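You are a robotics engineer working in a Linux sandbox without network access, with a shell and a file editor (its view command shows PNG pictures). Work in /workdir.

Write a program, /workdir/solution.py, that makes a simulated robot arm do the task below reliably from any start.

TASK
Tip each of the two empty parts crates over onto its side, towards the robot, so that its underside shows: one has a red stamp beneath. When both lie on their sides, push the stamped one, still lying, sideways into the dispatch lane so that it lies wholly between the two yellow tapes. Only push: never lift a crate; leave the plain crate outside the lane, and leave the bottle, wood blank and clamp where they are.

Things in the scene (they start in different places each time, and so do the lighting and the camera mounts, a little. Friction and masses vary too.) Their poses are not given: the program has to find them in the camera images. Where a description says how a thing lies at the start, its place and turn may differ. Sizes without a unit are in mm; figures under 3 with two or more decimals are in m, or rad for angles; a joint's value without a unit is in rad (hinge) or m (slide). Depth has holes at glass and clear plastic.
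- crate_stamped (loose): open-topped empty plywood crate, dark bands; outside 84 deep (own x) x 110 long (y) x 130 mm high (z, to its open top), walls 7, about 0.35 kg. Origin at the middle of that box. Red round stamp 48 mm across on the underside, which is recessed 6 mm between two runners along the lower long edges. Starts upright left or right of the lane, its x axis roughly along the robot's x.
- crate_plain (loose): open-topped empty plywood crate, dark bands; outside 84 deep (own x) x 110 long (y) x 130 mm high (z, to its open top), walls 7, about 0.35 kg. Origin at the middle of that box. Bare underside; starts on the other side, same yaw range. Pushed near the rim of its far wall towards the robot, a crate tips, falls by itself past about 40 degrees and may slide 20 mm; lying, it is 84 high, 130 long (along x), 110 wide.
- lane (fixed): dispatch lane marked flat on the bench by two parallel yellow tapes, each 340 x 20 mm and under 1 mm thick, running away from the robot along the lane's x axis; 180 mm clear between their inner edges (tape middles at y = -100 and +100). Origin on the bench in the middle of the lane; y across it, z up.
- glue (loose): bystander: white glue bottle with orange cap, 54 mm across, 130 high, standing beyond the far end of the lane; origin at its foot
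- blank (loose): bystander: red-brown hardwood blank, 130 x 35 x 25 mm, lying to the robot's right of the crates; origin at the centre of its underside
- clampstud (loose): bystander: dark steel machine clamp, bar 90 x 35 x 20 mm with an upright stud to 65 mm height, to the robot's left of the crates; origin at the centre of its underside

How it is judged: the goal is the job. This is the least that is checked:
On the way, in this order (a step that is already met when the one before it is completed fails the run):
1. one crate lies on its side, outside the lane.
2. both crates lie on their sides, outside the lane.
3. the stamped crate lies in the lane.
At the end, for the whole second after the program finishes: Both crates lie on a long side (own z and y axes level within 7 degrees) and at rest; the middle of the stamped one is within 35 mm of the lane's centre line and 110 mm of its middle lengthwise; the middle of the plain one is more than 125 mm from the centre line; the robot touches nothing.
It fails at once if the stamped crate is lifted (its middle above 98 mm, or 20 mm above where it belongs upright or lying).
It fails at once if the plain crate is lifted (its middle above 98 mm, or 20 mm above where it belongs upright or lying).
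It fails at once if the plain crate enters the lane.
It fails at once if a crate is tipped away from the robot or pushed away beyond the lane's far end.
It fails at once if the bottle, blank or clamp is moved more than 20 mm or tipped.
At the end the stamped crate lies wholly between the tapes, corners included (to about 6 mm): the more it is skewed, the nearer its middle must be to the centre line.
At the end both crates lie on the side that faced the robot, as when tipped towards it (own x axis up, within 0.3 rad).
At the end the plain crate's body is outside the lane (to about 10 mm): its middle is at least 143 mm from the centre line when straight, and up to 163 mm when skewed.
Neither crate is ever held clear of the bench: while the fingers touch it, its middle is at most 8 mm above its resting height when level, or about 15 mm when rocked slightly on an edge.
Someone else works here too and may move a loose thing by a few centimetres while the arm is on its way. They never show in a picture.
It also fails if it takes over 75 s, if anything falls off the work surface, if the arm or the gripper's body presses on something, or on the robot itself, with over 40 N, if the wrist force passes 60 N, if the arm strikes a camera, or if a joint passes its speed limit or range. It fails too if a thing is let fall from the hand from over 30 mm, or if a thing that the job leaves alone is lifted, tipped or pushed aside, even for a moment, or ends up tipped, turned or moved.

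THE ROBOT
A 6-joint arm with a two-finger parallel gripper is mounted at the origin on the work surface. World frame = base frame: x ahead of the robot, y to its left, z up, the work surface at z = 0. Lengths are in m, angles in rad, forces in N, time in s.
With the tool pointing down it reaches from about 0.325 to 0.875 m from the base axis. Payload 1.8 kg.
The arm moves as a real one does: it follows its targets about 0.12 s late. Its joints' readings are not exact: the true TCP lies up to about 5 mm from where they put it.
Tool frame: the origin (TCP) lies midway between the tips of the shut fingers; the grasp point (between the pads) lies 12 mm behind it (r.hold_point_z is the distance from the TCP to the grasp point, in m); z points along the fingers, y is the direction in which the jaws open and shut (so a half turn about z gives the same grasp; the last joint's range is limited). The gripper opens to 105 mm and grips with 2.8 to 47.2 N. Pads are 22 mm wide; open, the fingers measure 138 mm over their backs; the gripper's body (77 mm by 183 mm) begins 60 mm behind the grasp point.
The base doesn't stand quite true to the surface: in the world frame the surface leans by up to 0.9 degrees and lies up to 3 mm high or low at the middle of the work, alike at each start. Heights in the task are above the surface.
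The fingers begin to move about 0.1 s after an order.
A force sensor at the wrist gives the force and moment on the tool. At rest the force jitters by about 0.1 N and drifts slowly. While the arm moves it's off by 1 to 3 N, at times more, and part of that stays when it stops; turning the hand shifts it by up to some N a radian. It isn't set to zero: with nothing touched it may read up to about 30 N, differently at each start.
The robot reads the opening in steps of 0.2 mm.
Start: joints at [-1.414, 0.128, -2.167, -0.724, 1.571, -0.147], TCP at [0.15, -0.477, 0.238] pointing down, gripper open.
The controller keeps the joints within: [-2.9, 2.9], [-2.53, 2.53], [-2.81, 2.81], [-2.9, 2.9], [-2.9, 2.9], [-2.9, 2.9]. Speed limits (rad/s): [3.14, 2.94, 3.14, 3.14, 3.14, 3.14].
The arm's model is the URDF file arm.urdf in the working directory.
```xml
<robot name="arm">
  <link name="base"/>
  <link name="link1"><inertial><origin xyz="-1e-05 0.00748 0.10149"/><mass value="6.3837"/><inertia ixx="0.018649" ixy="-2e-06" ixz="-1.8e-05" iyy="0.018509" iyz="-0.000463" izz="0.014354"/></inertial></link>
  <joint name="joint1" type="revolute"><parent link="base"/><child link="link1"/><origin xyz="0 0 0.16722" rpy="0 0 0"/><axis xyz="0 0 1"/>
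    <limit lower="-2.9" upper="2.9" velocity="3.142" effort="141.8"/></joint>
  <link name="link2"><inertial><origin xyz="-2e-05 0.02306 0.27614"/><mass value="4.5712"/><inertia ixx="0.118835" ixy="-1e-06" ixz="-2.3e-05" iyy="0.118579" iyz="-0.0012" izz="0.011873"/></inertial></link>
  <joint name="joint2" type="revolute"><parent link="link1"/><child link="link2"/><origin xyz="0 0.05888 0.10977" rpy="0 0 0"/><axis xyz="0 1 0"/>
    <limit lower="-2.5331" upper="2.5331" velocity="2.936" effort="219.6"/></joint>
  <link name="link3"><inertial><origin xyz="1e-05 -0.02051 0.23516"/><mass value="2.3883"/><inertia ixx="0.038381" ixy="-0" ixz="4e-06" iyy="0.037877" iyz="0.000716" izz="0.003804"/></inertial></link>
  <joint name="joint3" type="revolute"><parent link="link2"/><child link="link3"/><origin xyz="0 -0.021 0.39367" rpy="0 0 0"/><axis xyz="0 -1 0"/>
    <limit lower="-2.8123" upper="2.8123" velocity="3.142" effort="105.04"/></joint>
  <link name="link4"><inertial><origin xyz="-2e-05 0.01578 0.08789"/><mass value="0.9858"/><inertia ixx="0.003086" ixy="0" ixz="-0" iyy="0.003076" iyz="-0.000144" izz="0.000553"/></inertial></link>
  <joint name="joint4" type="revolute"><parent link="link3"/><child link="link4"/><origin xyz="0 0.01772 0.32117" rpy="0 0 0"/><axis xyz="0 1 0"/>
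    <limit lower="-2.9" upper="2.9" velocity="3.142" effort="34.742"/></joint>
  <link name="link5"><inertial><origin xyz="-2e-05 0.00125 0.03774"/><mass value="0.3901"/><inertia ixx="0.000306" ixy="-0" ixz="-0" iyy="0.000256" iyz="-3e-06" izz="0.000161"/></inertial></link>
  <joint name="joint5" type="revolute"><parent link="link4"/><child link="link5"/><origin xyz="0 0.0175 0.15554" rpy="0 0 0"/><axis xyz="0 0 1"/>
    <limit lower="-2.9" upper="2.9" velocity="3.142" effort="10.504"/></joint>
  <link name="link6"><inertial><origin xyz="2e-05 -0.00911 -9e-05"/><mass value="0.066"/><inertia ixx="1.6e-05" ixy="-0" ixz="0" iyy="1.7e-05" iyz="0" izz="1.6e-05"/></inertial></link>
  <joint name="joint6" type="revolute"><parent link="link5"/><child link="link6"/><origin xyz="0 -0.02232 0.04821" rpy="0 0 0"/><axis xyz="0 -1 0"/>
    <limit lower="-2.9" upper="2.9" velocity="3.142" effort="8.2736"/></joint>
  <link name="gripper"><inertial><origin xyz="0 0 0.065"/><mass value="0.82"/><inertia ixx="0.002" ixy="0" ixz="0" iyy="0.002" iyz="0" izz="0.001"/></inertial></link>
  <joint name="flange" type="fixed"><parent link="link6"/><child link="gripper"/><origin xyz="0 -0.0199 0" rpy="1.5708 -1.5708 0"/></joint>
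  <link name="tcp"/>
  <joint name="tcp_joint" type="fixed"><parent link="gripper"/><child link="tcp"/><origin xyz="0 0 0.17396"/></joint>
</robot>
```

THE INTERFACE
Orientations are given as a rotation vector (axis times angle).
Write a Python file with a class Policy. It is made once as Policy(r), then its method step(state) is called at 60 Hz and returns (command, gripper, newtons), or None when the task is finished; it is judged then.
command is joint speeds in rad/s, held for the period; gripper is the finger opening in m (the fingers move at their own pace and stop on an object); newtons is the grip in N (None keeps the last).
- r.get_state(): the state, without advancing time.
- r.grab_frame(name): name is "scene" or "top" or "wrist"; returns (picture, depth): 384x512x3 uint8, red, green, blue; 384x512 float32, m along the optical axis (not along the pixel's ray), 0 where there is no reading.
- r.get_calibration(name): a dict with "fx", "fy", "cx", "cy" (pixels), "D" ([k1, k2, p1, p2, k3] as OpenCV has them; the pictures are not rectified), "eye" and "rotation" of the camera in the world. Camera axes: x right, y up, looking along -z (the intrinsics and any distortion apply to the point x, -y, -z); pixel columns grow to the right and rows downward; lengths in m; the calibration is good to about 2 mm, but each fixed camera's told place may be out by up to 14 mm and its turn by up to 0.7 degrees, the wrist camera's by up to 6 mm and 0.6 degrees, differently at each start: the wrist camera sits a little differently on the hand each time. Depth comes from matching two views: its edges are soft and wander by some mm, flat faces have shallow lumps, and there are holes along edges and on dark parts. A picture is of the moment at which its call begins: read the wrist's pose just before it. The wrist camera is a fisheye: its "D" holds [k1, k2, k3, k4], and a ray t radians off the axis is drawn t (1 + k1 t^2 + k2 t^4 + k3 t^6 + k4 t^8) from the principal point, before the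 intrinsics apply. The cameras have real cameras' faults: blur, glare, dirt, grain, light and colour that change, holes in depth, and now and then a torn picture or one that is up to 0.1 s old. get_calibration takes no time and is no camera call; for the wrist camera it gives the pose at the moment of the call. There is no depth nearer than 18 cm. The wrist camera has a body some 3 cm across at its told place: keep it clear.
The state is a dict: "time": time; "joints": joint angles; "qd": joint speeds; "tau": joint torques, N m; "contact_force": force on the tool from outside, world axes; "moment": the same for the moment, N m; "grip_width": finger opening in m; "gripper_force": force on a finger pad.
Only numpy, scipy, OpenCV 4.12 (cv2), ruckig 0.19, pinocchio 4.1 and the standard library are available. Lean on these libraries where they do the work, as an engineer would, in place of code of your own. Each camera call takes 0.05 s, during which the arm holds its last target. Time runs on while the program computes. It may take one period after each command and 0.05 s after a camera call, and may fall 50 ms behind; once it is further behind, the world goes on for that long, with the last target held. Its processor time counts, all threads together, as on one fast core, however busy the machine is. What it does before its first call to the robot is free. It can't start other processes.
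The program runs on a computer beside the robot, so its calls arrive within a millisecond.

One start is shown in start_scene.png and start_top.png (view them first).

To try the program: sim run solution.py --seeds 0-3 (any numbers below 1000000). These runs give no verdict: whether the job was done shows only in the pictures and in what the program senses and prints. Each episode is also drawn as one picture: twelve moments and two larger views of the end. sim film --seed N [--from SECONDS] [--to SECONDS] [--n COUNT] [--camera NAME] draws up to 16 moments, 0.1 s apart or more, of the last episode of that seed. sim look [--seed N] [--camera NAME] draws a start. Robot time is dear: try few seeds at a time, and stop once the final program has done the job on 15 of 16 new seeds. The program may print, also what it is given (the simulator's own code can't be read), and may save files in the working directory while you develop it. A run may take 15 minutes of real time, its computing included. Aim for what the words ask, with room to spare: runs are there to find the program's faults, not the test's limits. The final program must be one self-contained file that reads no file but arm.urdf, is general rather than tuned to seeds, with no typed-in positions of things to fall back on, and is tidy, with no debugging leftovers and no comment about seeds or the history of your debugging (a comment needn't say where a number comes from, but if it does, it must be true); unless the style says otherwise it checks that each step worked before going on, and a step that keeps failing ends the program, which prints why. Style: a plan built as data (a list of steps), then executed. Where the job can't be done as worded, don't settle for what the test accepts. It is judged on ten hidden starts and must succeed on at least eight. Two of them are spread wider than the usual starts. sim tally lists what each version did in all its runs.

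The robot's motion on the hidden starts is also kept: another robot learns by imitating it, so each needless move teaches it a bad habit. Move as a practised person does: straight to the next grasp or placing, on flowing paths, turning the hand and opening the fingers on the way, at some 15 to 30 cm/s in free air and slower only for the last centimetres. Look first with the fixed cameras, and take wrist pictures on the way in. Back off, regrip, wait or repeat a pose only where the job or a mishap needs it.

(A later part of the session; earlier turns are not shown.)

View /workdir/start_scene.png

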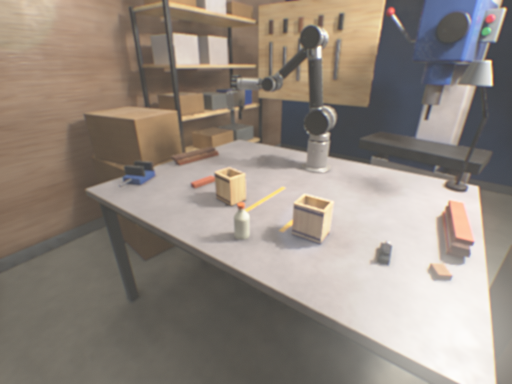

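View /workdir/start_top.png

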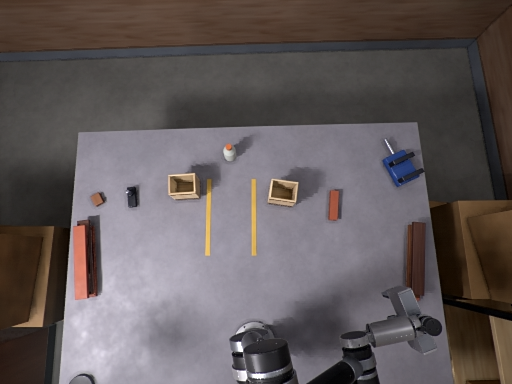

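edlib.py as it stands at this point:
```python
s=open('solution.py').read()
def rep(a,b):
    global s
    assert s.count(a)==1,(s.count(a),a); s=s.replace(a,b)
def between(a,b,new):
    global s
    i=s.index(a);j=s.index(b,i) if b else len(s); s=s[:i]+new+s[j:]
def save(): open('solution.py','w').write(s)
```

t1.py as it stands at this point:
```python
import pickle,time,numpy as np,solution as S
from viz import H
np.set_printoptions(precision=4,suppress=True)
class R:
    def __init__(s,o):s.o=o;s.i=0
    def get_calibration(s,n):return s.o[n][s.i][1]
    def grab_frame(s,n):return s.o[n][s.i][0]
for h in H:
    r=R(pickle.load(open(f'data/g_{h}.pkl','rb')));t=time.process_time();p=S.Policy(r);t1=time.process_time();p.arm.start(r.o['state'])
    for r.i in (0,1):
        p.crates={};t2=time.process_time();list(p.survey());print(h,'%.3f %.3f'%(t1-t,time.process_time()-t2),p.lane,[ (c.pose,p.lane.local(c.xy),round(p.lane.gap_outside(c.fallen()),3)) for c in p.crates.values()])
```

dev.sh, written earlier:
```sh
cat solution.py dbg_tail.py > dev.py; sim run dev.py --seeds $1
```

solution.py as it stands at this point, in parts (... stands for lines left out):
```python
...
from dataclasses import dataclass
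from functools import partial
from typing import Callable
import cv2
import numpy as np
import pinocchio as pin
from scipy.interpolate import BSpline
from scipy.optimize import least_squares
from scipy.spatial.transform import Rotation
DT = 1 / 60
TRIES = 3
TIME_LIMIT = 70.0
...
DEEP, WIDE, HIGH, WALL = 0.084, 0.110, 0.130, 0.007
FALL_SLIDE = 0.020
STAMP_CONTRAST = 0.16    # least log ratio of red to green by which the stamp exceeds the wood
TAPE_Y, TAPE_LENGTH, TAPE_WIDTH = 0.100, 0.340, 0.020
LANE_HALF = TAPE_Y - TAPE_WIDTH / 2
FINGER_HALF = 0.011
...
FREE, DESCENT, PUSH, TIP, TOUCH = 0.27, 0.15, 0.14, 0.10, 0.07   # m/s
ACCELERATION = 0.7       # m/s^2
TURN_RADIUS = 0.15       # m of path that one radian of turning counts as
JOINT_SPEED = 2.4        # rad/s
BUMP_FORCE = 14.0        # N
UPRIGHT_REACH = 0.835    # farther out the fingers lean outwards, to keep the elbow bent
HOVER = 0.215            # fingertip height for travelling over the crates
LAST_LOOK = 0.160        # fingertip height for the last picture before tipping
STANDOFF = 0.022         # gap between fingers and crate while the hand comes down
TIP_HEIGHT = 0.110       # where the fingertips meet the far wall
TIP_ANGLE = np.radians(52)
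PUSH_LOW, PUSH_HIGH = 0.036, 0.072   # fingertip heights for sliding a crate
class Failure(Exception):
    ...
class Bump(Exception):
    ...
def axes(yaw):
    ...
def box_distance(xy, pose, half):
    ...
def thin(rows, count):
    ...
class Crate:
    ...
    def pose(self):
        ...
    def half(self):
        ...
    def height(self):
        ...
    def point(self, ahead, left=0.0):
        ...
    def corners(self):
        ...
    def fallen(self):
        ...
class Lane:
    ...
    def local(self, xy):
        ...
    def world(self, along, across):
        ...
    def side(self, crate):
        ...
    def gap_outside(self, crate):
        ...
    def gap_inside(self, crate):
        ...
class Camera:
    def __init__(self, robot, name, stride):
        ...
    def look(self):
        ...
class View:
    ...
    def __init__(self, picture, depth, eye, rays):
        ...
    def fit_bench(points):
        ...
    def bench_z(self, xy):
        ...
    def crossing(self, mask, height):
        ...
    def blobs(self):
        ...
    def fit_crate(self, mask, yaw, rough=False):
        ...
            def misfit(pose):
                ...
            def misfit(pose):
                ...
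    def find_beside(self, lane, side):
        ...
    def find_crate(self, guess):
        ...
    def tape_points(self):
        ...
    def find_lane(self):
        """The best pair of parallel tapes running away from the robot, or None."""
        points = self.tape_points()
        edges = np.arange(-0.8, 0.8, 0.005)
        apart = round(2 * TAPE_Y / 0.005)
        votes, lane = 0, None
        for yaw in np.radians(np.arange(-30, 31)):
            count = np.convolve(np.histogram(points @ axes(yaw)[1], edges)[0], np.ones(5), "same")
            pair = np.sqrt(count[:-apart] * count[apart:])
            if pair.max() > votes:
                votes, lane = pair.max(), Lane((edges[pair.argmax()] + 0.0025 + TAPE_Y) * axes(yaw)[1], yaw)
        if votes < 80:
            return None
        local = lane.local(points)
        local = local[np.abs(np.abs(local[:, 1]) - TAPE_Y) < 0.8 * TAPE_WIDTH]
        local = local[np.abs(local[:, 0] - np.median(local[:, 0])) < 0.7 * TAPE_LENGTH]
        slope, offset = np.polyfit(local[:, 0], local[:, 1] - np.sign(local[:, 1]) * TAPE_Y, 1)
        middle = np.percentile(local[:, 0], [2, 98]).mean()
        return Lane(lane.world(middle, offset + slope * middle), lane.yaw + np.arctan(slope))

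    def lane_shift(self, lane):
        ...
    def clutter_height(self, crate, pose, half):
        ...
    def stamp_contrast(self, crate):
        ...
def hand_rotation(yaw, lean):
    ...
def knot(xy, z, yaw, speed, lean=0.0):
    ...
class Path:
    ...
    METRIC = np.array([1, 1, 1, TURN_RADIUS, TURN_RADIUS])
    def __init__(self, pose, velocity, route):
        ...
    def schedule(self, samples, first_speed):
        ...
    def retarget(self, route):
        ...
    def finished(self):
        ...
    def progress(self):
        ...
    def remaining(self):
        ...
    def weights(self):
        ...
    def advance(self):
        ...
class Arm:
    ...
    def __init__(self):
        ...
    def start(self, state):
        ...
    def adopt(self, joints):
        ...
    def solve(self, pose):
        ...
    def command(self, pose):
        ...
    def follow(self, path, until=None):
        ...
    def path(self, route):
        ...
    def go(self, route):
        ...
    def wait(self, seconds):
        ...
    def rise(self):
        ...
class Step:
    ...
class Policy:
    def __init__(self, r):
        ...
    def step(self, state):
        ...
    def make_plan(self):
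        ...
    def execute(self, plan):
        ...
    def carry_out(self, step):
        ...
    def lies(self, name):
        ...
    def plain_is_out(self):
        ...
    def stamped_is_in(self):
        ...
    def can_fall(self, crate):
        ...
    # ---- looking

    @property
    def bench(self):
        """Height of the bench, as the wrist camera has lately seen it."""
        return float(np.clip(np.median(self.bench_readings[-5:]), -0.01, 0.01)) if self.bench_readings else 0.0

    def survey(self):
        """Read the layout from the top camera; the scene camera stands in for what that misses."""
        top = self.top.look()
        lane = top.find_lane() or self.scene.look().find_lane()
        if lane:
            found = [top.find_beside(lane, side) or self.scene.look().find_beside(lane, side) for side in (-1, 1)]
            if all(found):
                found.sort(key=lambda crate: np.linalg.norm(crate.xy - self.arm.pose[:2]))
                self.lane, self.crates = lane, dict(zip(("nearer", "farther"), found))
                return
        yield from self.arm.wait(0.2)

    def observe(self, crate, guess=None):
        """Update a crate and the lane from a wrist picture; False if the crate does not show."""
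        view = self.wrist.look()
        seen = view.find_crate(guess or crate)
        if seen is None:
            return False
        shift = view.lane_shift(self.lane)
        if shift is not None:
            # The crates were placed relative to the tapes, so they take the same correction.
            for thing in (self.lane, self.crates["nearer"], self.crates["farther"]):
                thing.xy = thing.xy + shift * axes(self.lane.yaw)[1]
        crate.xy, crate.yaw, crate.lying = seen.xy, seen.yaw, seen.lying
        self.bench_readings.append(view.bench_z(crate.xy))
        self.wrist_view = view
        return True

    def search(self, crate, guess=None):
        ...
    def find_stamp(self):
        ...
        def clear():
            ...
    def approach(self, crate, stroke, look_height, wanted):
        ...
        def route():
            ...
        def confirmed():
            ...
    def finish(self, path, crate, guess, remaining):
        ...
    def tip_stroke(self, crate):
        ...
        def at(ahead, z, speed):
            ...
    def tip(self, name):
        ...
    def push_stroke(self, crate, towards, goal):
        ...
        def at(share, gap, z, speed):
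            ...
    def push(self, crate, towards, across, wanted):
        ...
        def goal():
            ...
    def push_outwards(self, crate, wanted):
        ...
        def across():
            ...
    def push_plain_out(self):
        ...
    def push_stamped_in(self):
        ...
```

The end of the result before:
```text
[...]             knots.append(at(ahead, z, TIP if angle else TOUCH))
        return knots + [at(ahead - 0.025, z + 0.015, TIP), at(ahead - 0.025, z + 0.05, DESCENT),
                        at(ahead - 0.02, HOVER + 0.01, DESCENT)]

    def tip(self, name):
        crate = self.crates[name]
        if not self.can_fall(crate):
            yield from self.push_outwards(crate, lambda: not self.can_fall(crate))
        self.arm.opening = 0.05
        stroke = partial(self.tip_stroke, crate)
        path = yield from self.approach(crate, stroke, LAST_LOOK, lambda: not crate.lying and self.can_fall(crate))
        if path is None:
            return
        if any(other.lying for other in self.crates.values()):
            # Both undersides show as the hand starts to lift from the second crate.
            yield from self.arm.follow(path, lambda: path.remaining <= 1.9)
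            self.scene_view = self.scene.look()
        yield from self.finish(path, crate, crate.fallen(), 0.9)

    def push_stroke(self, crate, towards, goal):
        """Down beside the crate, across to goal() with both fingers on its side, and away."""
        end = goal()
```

```bash
cd /workdir; cat > inj_d.py <<'E'
_s3=View.stamp_contrast
View.stamp_contrast=lambda s,c: 0.0 if s.depth.shape[0]==384 else _s3(s,c)
_fl=View.find_lane
View.find_lane=lambda s: None if s.eye[2]>1 else _fl(s)
E
cat solution.py dbg_tail.py inj_d.py > dev_d.py; sim run dev_d.py --seeds 6 | sed 's/np.float64//g;s/array//g'
```

```text
seed 6: ran (2.47 s)
  peaks (forces smoothed over 0.04 s; joint_speed as a share of its limit): {'wrist_N': 0.1, 'joint_speed': 0.0}
  printed:
    None {}
    Trying again: find the lane and the crates.
    Trying again: find the lane and the crates.
    Stopped at 'find the lane and the crates': it did not work in 3 tries.
    saved 36cf4f t=1.1
seed 6 drawn, picture: /workdir/pics/film_21_6.png
1 run
```

```bash
cd /workdir; cat > t3.py <<'E'
import pickle,numpy as np,glob,cv2,solution as S
np.set_printoptions(precision=3,suppress=True)
class R:
    def get_calibration(s,n):return s.f[2]
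    def grab_frame(s,n):return s.f[3]
r=R();F=[]
for fn in sorted(glob.glob('data/g_*.pkl')):
    o=pickle.load(open(fn,'rb'));F.append((fn,('scene',0,o['scene'][0][1],o['scene'][0][0])))
for h in ['36cf4f','f48f34']:
    o=pickle.load(open(f'data/r_{h}.pkl','rb'));F.append((h,[f for f in o['frames'] if f[0]=='scene'][0]))
T=[]
for n,r.f in F:
    v=S.Camera(r,'scene',1).look();p=v.tape_points();l=v.find_lane();print(n,len(p),l)
    a=np.zeros((200,300,3),np.uint8)
    for x,y in p: cv2.circle(a,(int(150-y*250),int(240-x*250)),1,(0,255,255))
    T.append(np.vstack([r.f[3][0][130:290,120:420,::-1],a]))
cv2.imwrite('a.png',np.vstack([np.hstack(T[:4]),np.hstack(T[4:])]))
E
python3 t3.py
```

View /workdir/a.png

```text
data/g_266c4f.pkl 367 Lane(xy=array([0.522, 0.011]), yaw=np.float64(0.01089947405341912))
data/g_720e8b.pkl 550 Lane(xy=array([ 0.582, -0.077]), yaw=np.float64(-0.011217744896933087))
data/g_779264.pkl 501 Lane(xy=array([0.558, 0.018]), yaw=np.float64(-0.04713508776809723))
data/g_86b7cf.pkl 274 None
data/g_97f292.pkl 523 Lane(xy=array([ 0.514, -0.004]), yaw=np.float64(-0.0357930338122519))
data/g_dd03d9.pkl 479 Lane(xy=array([0.508, 0.169]), yaw=np.float64(0.06021403662917439))
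36cf4f 218 None
f48f34 254 None
```

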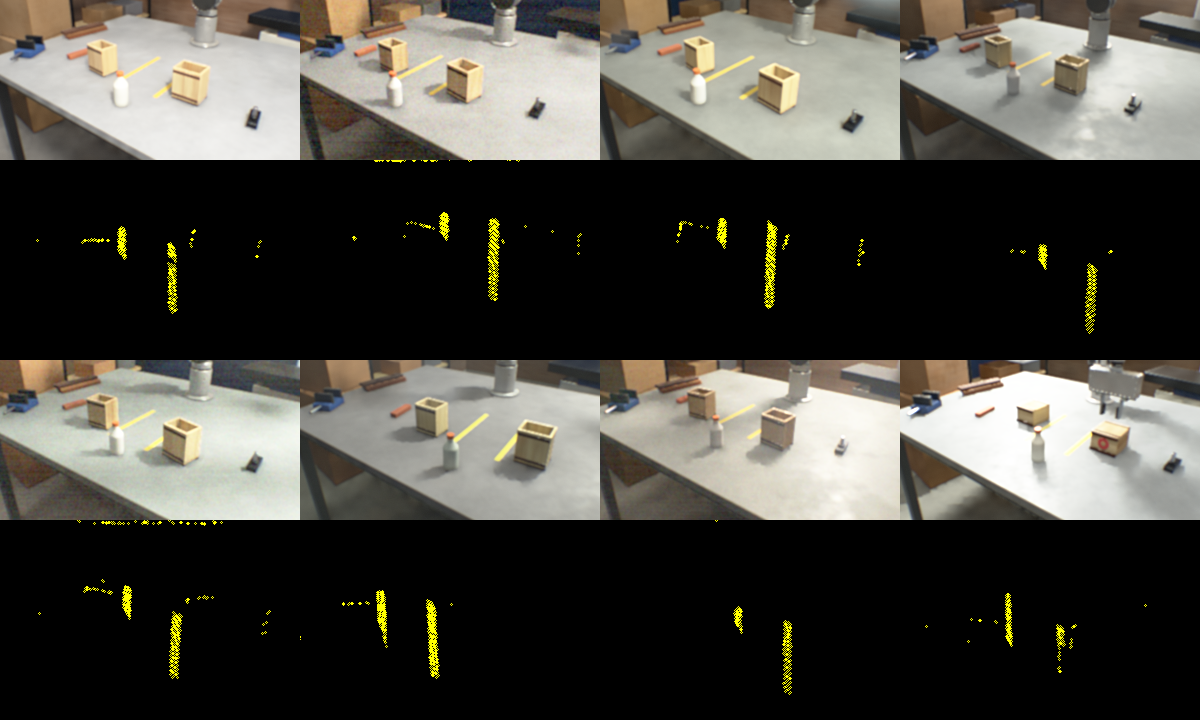

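```bash
cd /workdir; cat > ed.py <<'E'
from edlib import *
rep('''            pair = np.sqrt(count[:-apart] * count[apart:])
''','''            right, left = count[:-apart], count[apart:]
            pair = right * left * (np.minimum(right, left) >= 25)
''')
rep("        if votes < 80:\n","        if lane is None:\n")
between('    def survey','    def observe','''    def survey(self):
        """Read the layout from the top camera; the scene camera stands in for what that misses."""
        views = []
        for camera in (self.top, self.scene):
            views.append(camera.look())
            for lane in filter(None, (view.find_lane() for view in views)):
                found = [views[0].find_beside(lane, side) or views[-1].find_beside(lane, side) for side in (-1, 1)]
                if all(found):
                    found.sort(key=lambda crate: np.linalg.norm(crate.xy - self.arm.pose[:2]))
                    self.lane, self.crates = lane, dict(zip(("nearer", "farther"), found))
                    return
        yield from self.arm.wait(0.2)

''')
save()
E
python3 ed.py; python3 t3.py; python3 t1.py | cut -c1-110 | sed -n '1~2p'
cat solution.py dbg_tail.py inj_d.py > dev_d.py; sim run dev_d.py --seeds 6 | sed 's/np.float64//g;s/array//g'
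```

```text
data/g_266c4f.pkl 367 Lane(xy=array([0.522, 0.011]), yaw=np.float64(0.01089947405341912))
data/g_720e8b.pkl 550 Lane(xy=array([ 0.582, -0.077]), yaw=np.float64(-0.011217744896933087))
data/g_779264.pkl 501 Lane(xy=array([0.558, 0.018]), yaw=np.float64(-0.04713508776809723))
data/g_86b7cf.pkl 274 Lane(xy=array([ 0.447, -0.066]), yaw=np.float64(-0.041897335348092556))
data/g_97f292.pkl 523 Lane(xy=array([ 0.514, -0.004]), yaw=np.float64(-0.0357930338122519))
data/g_dd03d9.pkl 479 Lane(xy=array([0.508, 0.169]), yaw=np.float64(0.06021403662917439))
36cf4f 218 Lane(xy=array([ 0.441, -0.051]), yaw=np.float64(-0.007304153323952495))
f48f34 254 Lane(xy=array([0.514, 0.062]), yaw=np.float64(0.04265807431239501))
97f292 0.046 0.044 Lane(xy=array([ 0.5208, -0.0007]), yaw=np.float64(-0.055600960338506686)) [(array([ 0.6195,
dd03d9 0.043 0.038 Lane(xy=array([0.4903, 0.1898]), yaw=np.float64(0.04890934458887866)) [(array([ 0.6062, -0.
779264 0.041 0.037 Lane(xy=array([0.5629, 0.0139]), yaw=np.float64(-0.04499059725796024)) [(array([ 0.6501, -0
266c4f 0.042 0.038 Lane(xy=array([0.5141, 0.0005]), yaw=np.float64(0.010238057932428992)) [(array([ 0.6335, -0
86b7cf 0.042 0.036 Lane(xy=array([ 0.4378, -0.0591]), yaw=np.float64(-0.04752375464928732)) [(array([ 0.5521, 
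720e8b 0.042 0.039 Lane(xy=array([ 0.5673, -0.0673]), yaw=np.float64(-0.037134795508273005)) [(array([ 0.6469,
seed 6: ran (22.75 s)
  peaks (forces smoothed over 0.04 s; joint_speed as a share of its limit): {'wrist_N': 4.19, 'joint_speed': 0.55}
  printed:
    Lane(xy=([ 0.4414, -0.0514]), yaw=(-0.007304153323952495)) {'nearer': Crate(xy=([ 0.5387, -0.2745]), yaw=(0.14207858266947473), lying=np.False_), 'farther': Crate(xy=([0.556 , 0.1646]), yaw=(-0.08200247976585442), lying=np.False_)}
    2.25 obs 1 ly0 [ 0.5377 -0.2767  0.1161] d [ -1.  -2. -26.] lane dy 2 loc [  98. -227.] out 77 in -197 bz 1.9 z 202 13ms
    2.67 obs 1 ly0 [ 0.5388 -0.2786  0.1174] d [ 1. -2.  1.] lane dy -1 loc [  99. -228.] out 78 in -197 bz 2.2 z 159 14ms
    5.40 obs 1 ly1 [ 0.4281 -0.2886  0.1131] d [ 5.  4. -4.] lane dy 2 loc [ -12. -241.] out 88 in -213 bz 1.5 z 192 14ms
    7.33 obs 1 ly0 [ 0.5589  0.161  -0.0928] d [  3.  -7. -11.] lane dy -3 loc [116. 213.] out 65 in -182 bz 4.7 z 203 22ms
    7.72 obs 1 ly0 [ 0.5594  0.1599 -0.0913] d [ 0. -1.  1.] lane dy 4 loc [116. 208.] out 60 in -177 bz 4.8 z 160 10ms
    10.48 obs 1 ly1 [ 0.448   0.1714 -0.0863] d [5. 1. 5.] lane dy -4 loc [  5. 223.] out 73 in -193 bz 4.3 z 192 23ms
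    stamp 0.04 [ 0.4281 -0.2918]
    stamp 0.31 [0.448  0.1714]
    16.78 obs 1 ly1 [ 0.4467  0.1754 -0.0847] d [-1.  4.  2.] lane dy 9 loc [  4. 217.] out 67 in -187 bz 4.0 z 203 14ms
    17.15 obs 1 ly1 [ 0.4463  0.1751 -0.0935] d [-0. -0. -9.] lane dy 0 loc [  3. 217.] out 67 in -187 bz 4.1 z 153 18ms
    21.15 obs 1 ly1 [ 0.445  -0.0413 -0.0034] d [0. 1. 4.] lane dy -3 loc [3. 4.] out -142 in 31 bz 2.8 z 183 23ms
    Done: the stamped crate lies 31 mm inside the tapes, the plain one 88 mm outside the lane.
    saved 36cf4f t=21.4
seed 6 drawn, picture: /workdir/pics/film_22_6.png
1 run
```

```bash
cd /workdir; sim run solution.py --seeds 100-107
```

```text
seed 100: ran (17.27 s, 0.05 s of it while the program computed)
  peaks (forces smoothed over 0.04 s; joint_speed as a share of its limit): {'wrist_N': 5.58, 'joint_speed': 0.6}
  printed:
    Done: the stamped crate lies 30 mm inside the tapes, the plain one 61 mm outside the lane.
seed 101: ran (18.98 s)
  peaks (forces smoothed over 0.04 s; joint_speed as a share of its limit): {'wrist_N': 6.07, 'joint_speed': 0.41}
  printed:
    Done: the stamped crate lies 28 mm inside the tapes, the plain one 71 mm outside the lane.
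seed 102: ran (18.97 s)
  peaks (forces smoothed over 0.04 s; joint_speed as a share of its limit): {'wrist_N': 4.11, 'joint_speed': 0.44}
  printed:
    Done: the stamped crate lies 33 mm inside the tapes, the plain one 68 mm outside the lane.
seed 103: ran (17.18 s)
  peaks (forces smoothed over 0.04 s; joint_speed as a share of its limit): {'wrist_N': 3.68, 'joint_speed': 0.6}
  printed:
    Done: the stamped crate lies 32 mm inside the tapes, the plain one 73 mm outside the lane.
seed 104: ran (17.92 s)
  peaks (forces smoothed over 0.04 s; joint_speed as a share of its limit): {'wrist_N': 2.33, 'joint_speed': 0.58}
  printed:
    Done: the stamped crate lies 29 mm inside the tapes, the plain one 52 mm outside the lane.
seed 105: ran (18.83 s)
  peaks (forces smoothed over 0.04 s; joint_speed as a share of its limit): {'wrist_N': 4.19, 'joint_speed': 0.43}
  printed:
    Done: the stamped crate lies 34 mm inside the tapes, the plain one 36 mm outside the lane.
seed 106: ran (17.18 s)
  peaks (forces smoothed over 0.04 s; joint_speed as a share of its limit): {'wrist_N': 3.42, 'joint_speed': 0.59}
  printed:
    Done: the stamped crate lies 34 mm inside the tapes, the plain one 54 mm outside the lane.
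seed 107: ran (18.65 s)
  peaks (forces smoothed over 0.04 s; joint_speed as a share of its limit): {'wrist_N': 4.65, 'joint_speed': 0.49}
  printed:
    Done: the stamped crate lies 32 mm inside the tapes, the plain one 53 mm outside the lane.
seed 100 drawn, picture: /workdir/pics/film_30_100.png
seed 101 drawn, picture: /workdir/pics/film_30_101.png
seed 102 drawn, picture: /workdir/pics/film_30_102.png
seed 103 drawn, picture: /workdir/pics/film_30_103.png
seed 104 drawn, picture: /workdir/pics/film_30_104.png
seed 105 drawn, picture: /workdir/pics/film_30_105.png
seed 106 drawn, picture: /workdir/pics/film_30_106.png
seed 107 drawn, picture: /workdir/pics/film_30_107.png
8 run
```

```bash
cd /workdir; sim run solution.py --seeds 108-115 | grep -v drawn; cat > ends.py <<'E'
import cv2,glob,numpy as np
for k,rg in enumerate([range(100,108),range(108,116)]):
    T=[]
    for s in rg:
        a=cv2.imread(glob.glob(f'pics/film_*_{s}.png')[0])
        t=np.hstack([cv2.resize(a[675:1035,60:540],(360,270)),cv2.resize(a[790:1015,720:1050],(396,270))])
        sc=cv2.resize(a[450+85:450+165,900+90:900+210],(405,270),interpolation=cv2.INTER_CUBIC)
        t=np.hstack([t,sc]);cv2.putText(t,str(s),(5,20),0,.7,(0,255,0),2);T.append(cv2.resize(t,None,fx=.8,fy=.8))
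    cv2.imwrite(f'e{k}.png',np.vstack([np.hstack(T[i:i+2]) for i in range(0,8,2)]))
E
python3 ends.py
```

View /workdir/e0.png

View /workdir/e1.png

```text
seed 108: ran (18.75 s)
  peaks (forces smoothed over 0.04 s; joint_speed as a share of its limit): {'wrist_N': 2.76, 'joint_speed': 0.46}
  printed:
    Done: the stamped crate lies 27 mm inside the tapes, the plain one 46 mm outside the lane.
seed 109: ran (17.67 s, 0.05 s of it while the program computed)
  peaks (forces smoothed over 0.04 s; joint_speed as a share of its limit): {'wrist_N': 2.65, 'joint_speed': 0.59}
  printed:
    Done: the stamped crate lies 28 mm inside the tapes, the plain one 46 mm outside the lane.
seed 110: ran (17.8 s)
  peaks (forces smoothed over 0.04 s; joint_speed as a share of its limit): {'wrist_N': 2.2, 'joint_speed': 0.59}
  printed:
    Done: the stamped crate lies 32 mm inside the tapes, the plain one 51 mm outside the lane.
seed 111: ran (17.05 s)
  peaks (forces smoothed over 0.04 s; joint_speed as a share of its limit): {'wrist_N': 4.83, 'joint_speed': 0.6}
  printed:
    Done: the stamped crate lies 32 mm inside the tapes, the plain one 82 mm outside the lane.
seed 112: ran (17.6 s)
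  peaks (forces smoothed over 0.04 s; joint_speed as a share of its limit): {'wrist_N': 3.15, 'joint_speed': 0.59}
  printed:
    Done: the stamped crate lies 33 mm inside the tapes, the plain one 62 mm outside the lane.
seed 113: ran (18.43 s)
  peaks (forces smoothed over 0.04 s; joint_speed as a share of its limit): {'wrist_N': 4.67, 'joint_speed': 0.42}
  printed:
    Done: the stamped crate lies 29 mm inside the tapes, the plain one 79 mm outside the lane.
seed 114: ran (17.83 s)
  peaks (forces smoothed over 0.04 s; joint_speed as a share of its limit): {'wrist_N': 2.67, 'joint_speed': 0.59}
  printed:
    Done: the stamped crate lies 31 mm inside the tapes, the plain one 49 mm outside the lane.
seed 115: ran (18.45 s)
  peaks (forces smoothed over 0.04 s; joint_speed as a share of its limit): {'wrist_N': 3.9, 'joint_speed': 0.46}
  printed:
    Done: the stamped crate lies 32 mm inside the tapes, the plain one 55 mm outside the lane.
8 run
```

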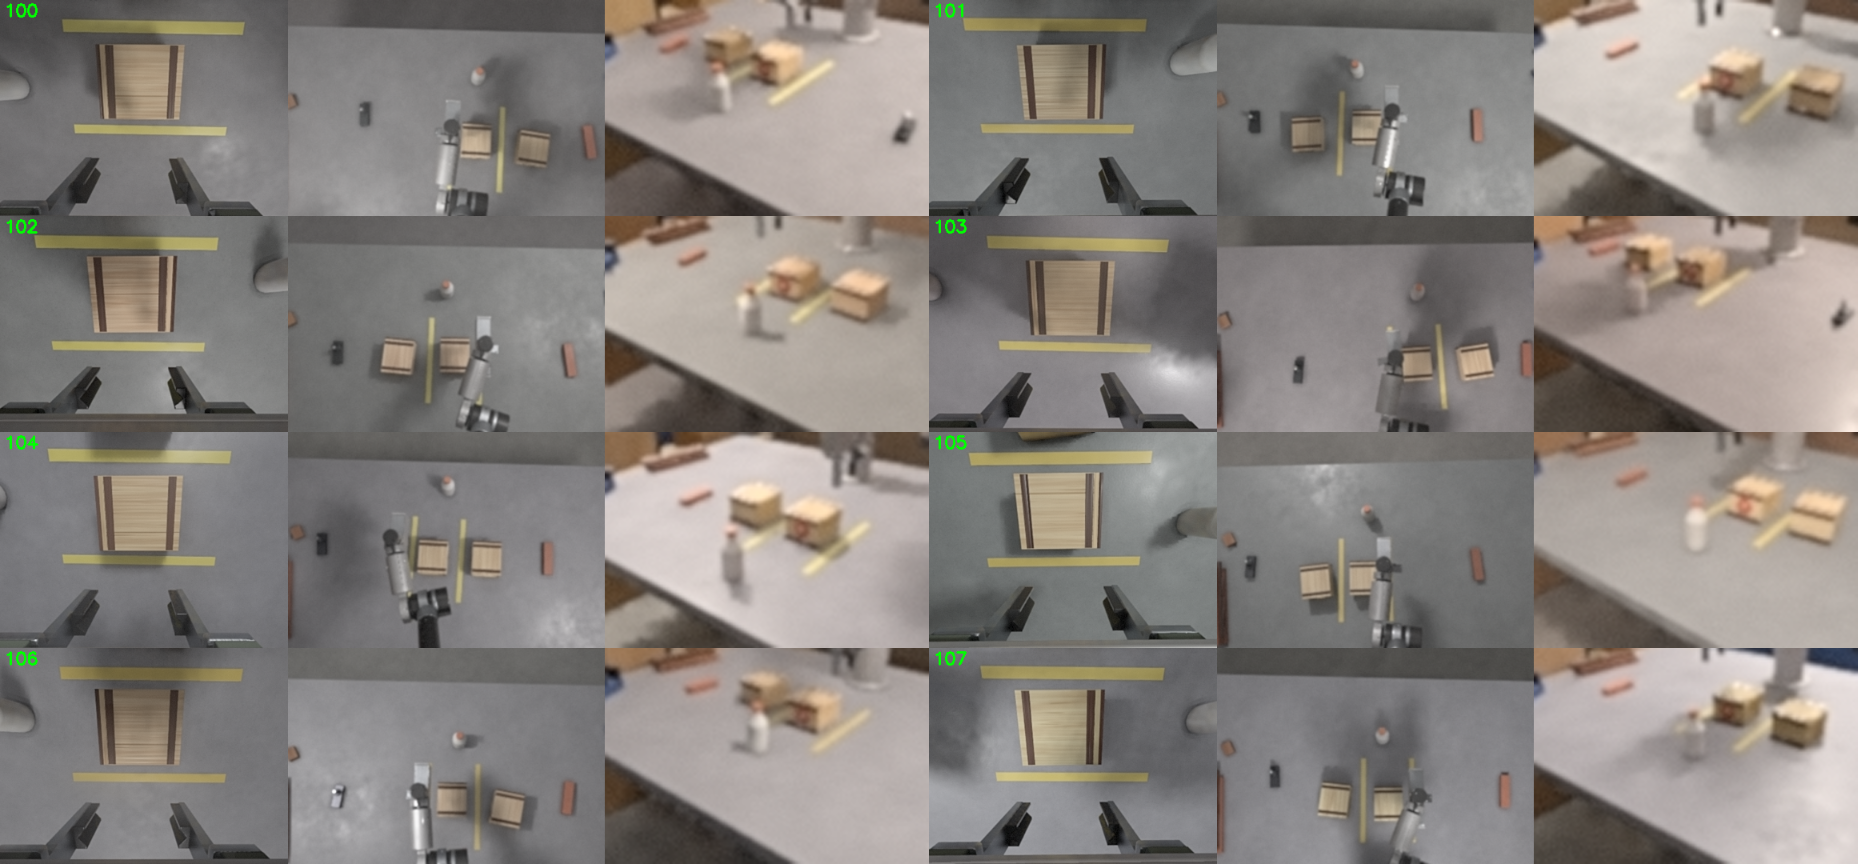

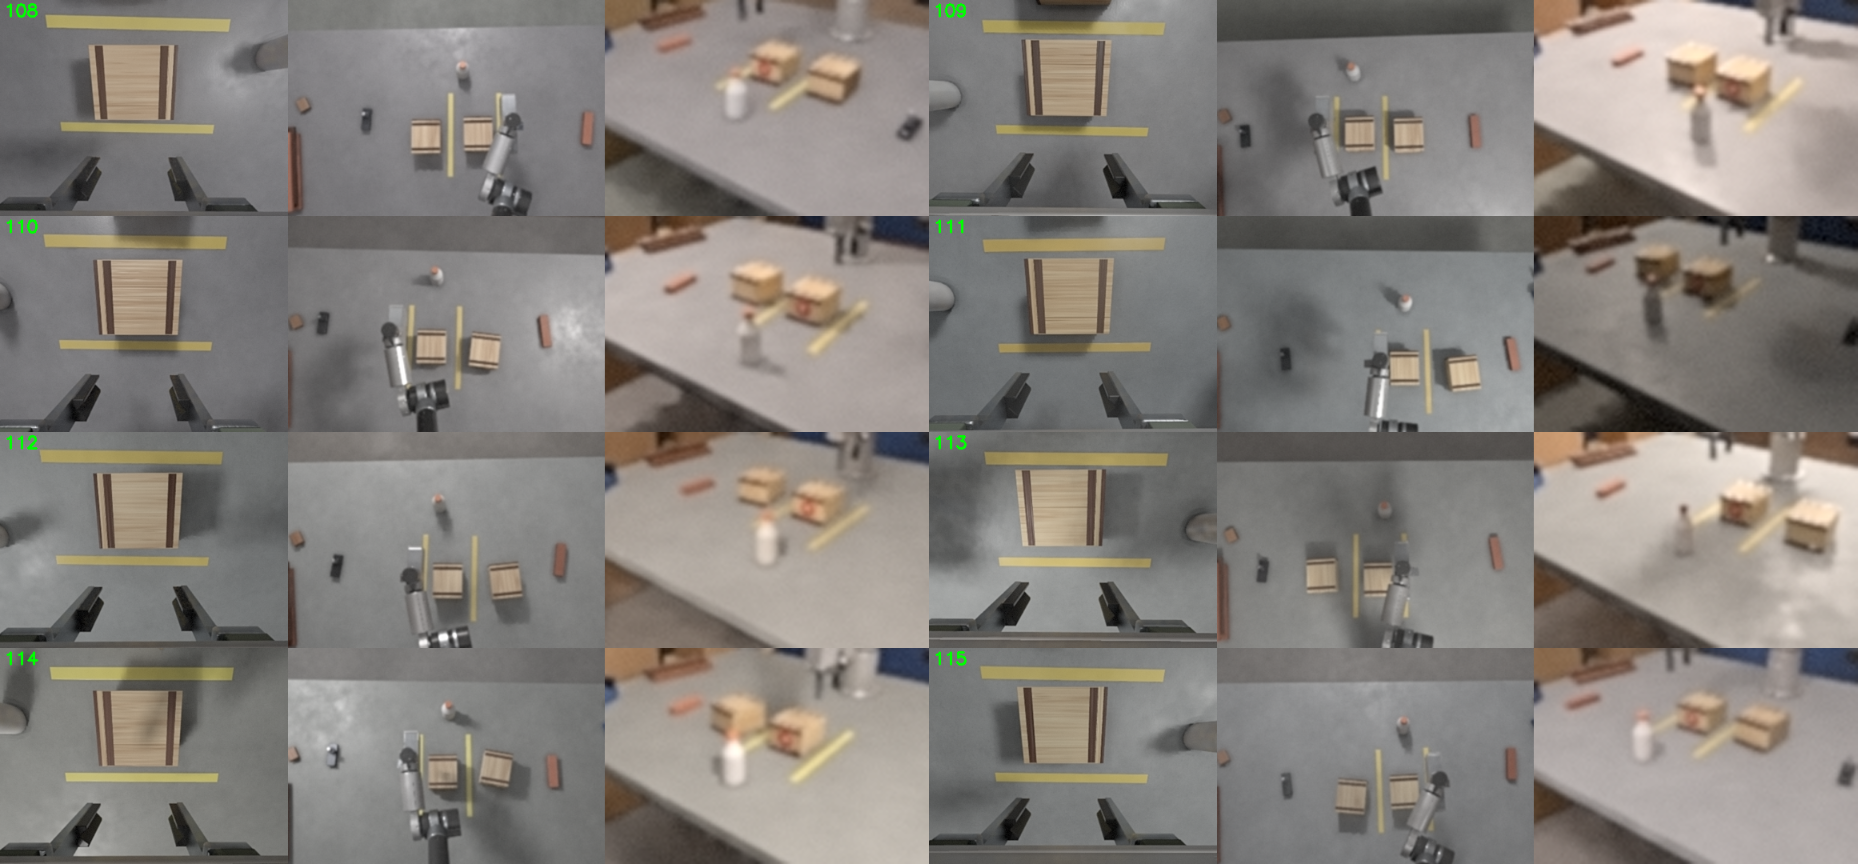

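```bash
cd /workdir; sim tally | tail -30; mkdir -p dev; mv dev*.py inj_*.py dbg_tail.py dev.sh ed.py edlib.py an.py cmp.py ends.py grab.py kin.py p1.py reach.py st.py st2.py t1.py t2.py t3.py viz.py a.png a2.png b.png e0.png e1.png p.png w.png data dev/; rm -rf __pycache__; ls; grep -niE 'seed|debug|pickle|open\(' solution.py; wc -l solution.py
```

```text
version 1, grab.py: 6 runs, on seeds 0-5; peak wrist force 0 N, highest fall 0 mm, largest shift of a thing to be left alone 0 mm
version 2, dev.py: 1 runs, on seeds 0; peak wrist force 8 N, highest fall 8 mm, largest shift of a thing to be left alone 0 mm
version 3, dev.py: 4 runs, on seeds 1-4; peak wrist force 8 N, highest fall 10 mm, largest shift of a thing to be left alone 0 mm
version 4, dev.py: 6 runs, on seeds 5-10; peak wrist force 8 N, highest fall 10 mm, largest shift of a thing to be left alone 0 mm
version 5, dev_a.py: 1 runs, on seeds 3; peak wrist force 6 N, highest fall 9 mm, largest shift of a thing to be left alone 0 mm
version 6, dev_b.py: 1 runs, on seeds 2; peak wrist force 6 N, highest fall 8 mm, largest shift of a thing to be left alone 0 mm
version 7, dev_c.py: 1 runs, on seeds 7; peak wrist force 50 N, highest fall 10 mm, largest shift of a thing to be left alone 0 mm
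version 8, dev_d.py: 1 runs, on seeds 6; peak wrist force 0 N, highest fall 0 mm, largest shift of a thing to be left alone 0 mm
version 9, dev_d.py: 1 runs, on seeds 6; peak wrist force 4 N, highest fall 7 mm, largest shift of a thing to be left alone 0 mm
version 10, solution.py as it stands: 16 runs, on seeds 100-115; peak wrist force 6 N, highest fall 10 mm, largest shift of a thing to be left alone 0 mm
arm.urdf
dev
pics
solution.py
start_scene.png
start_top.png
749 solution.py
```

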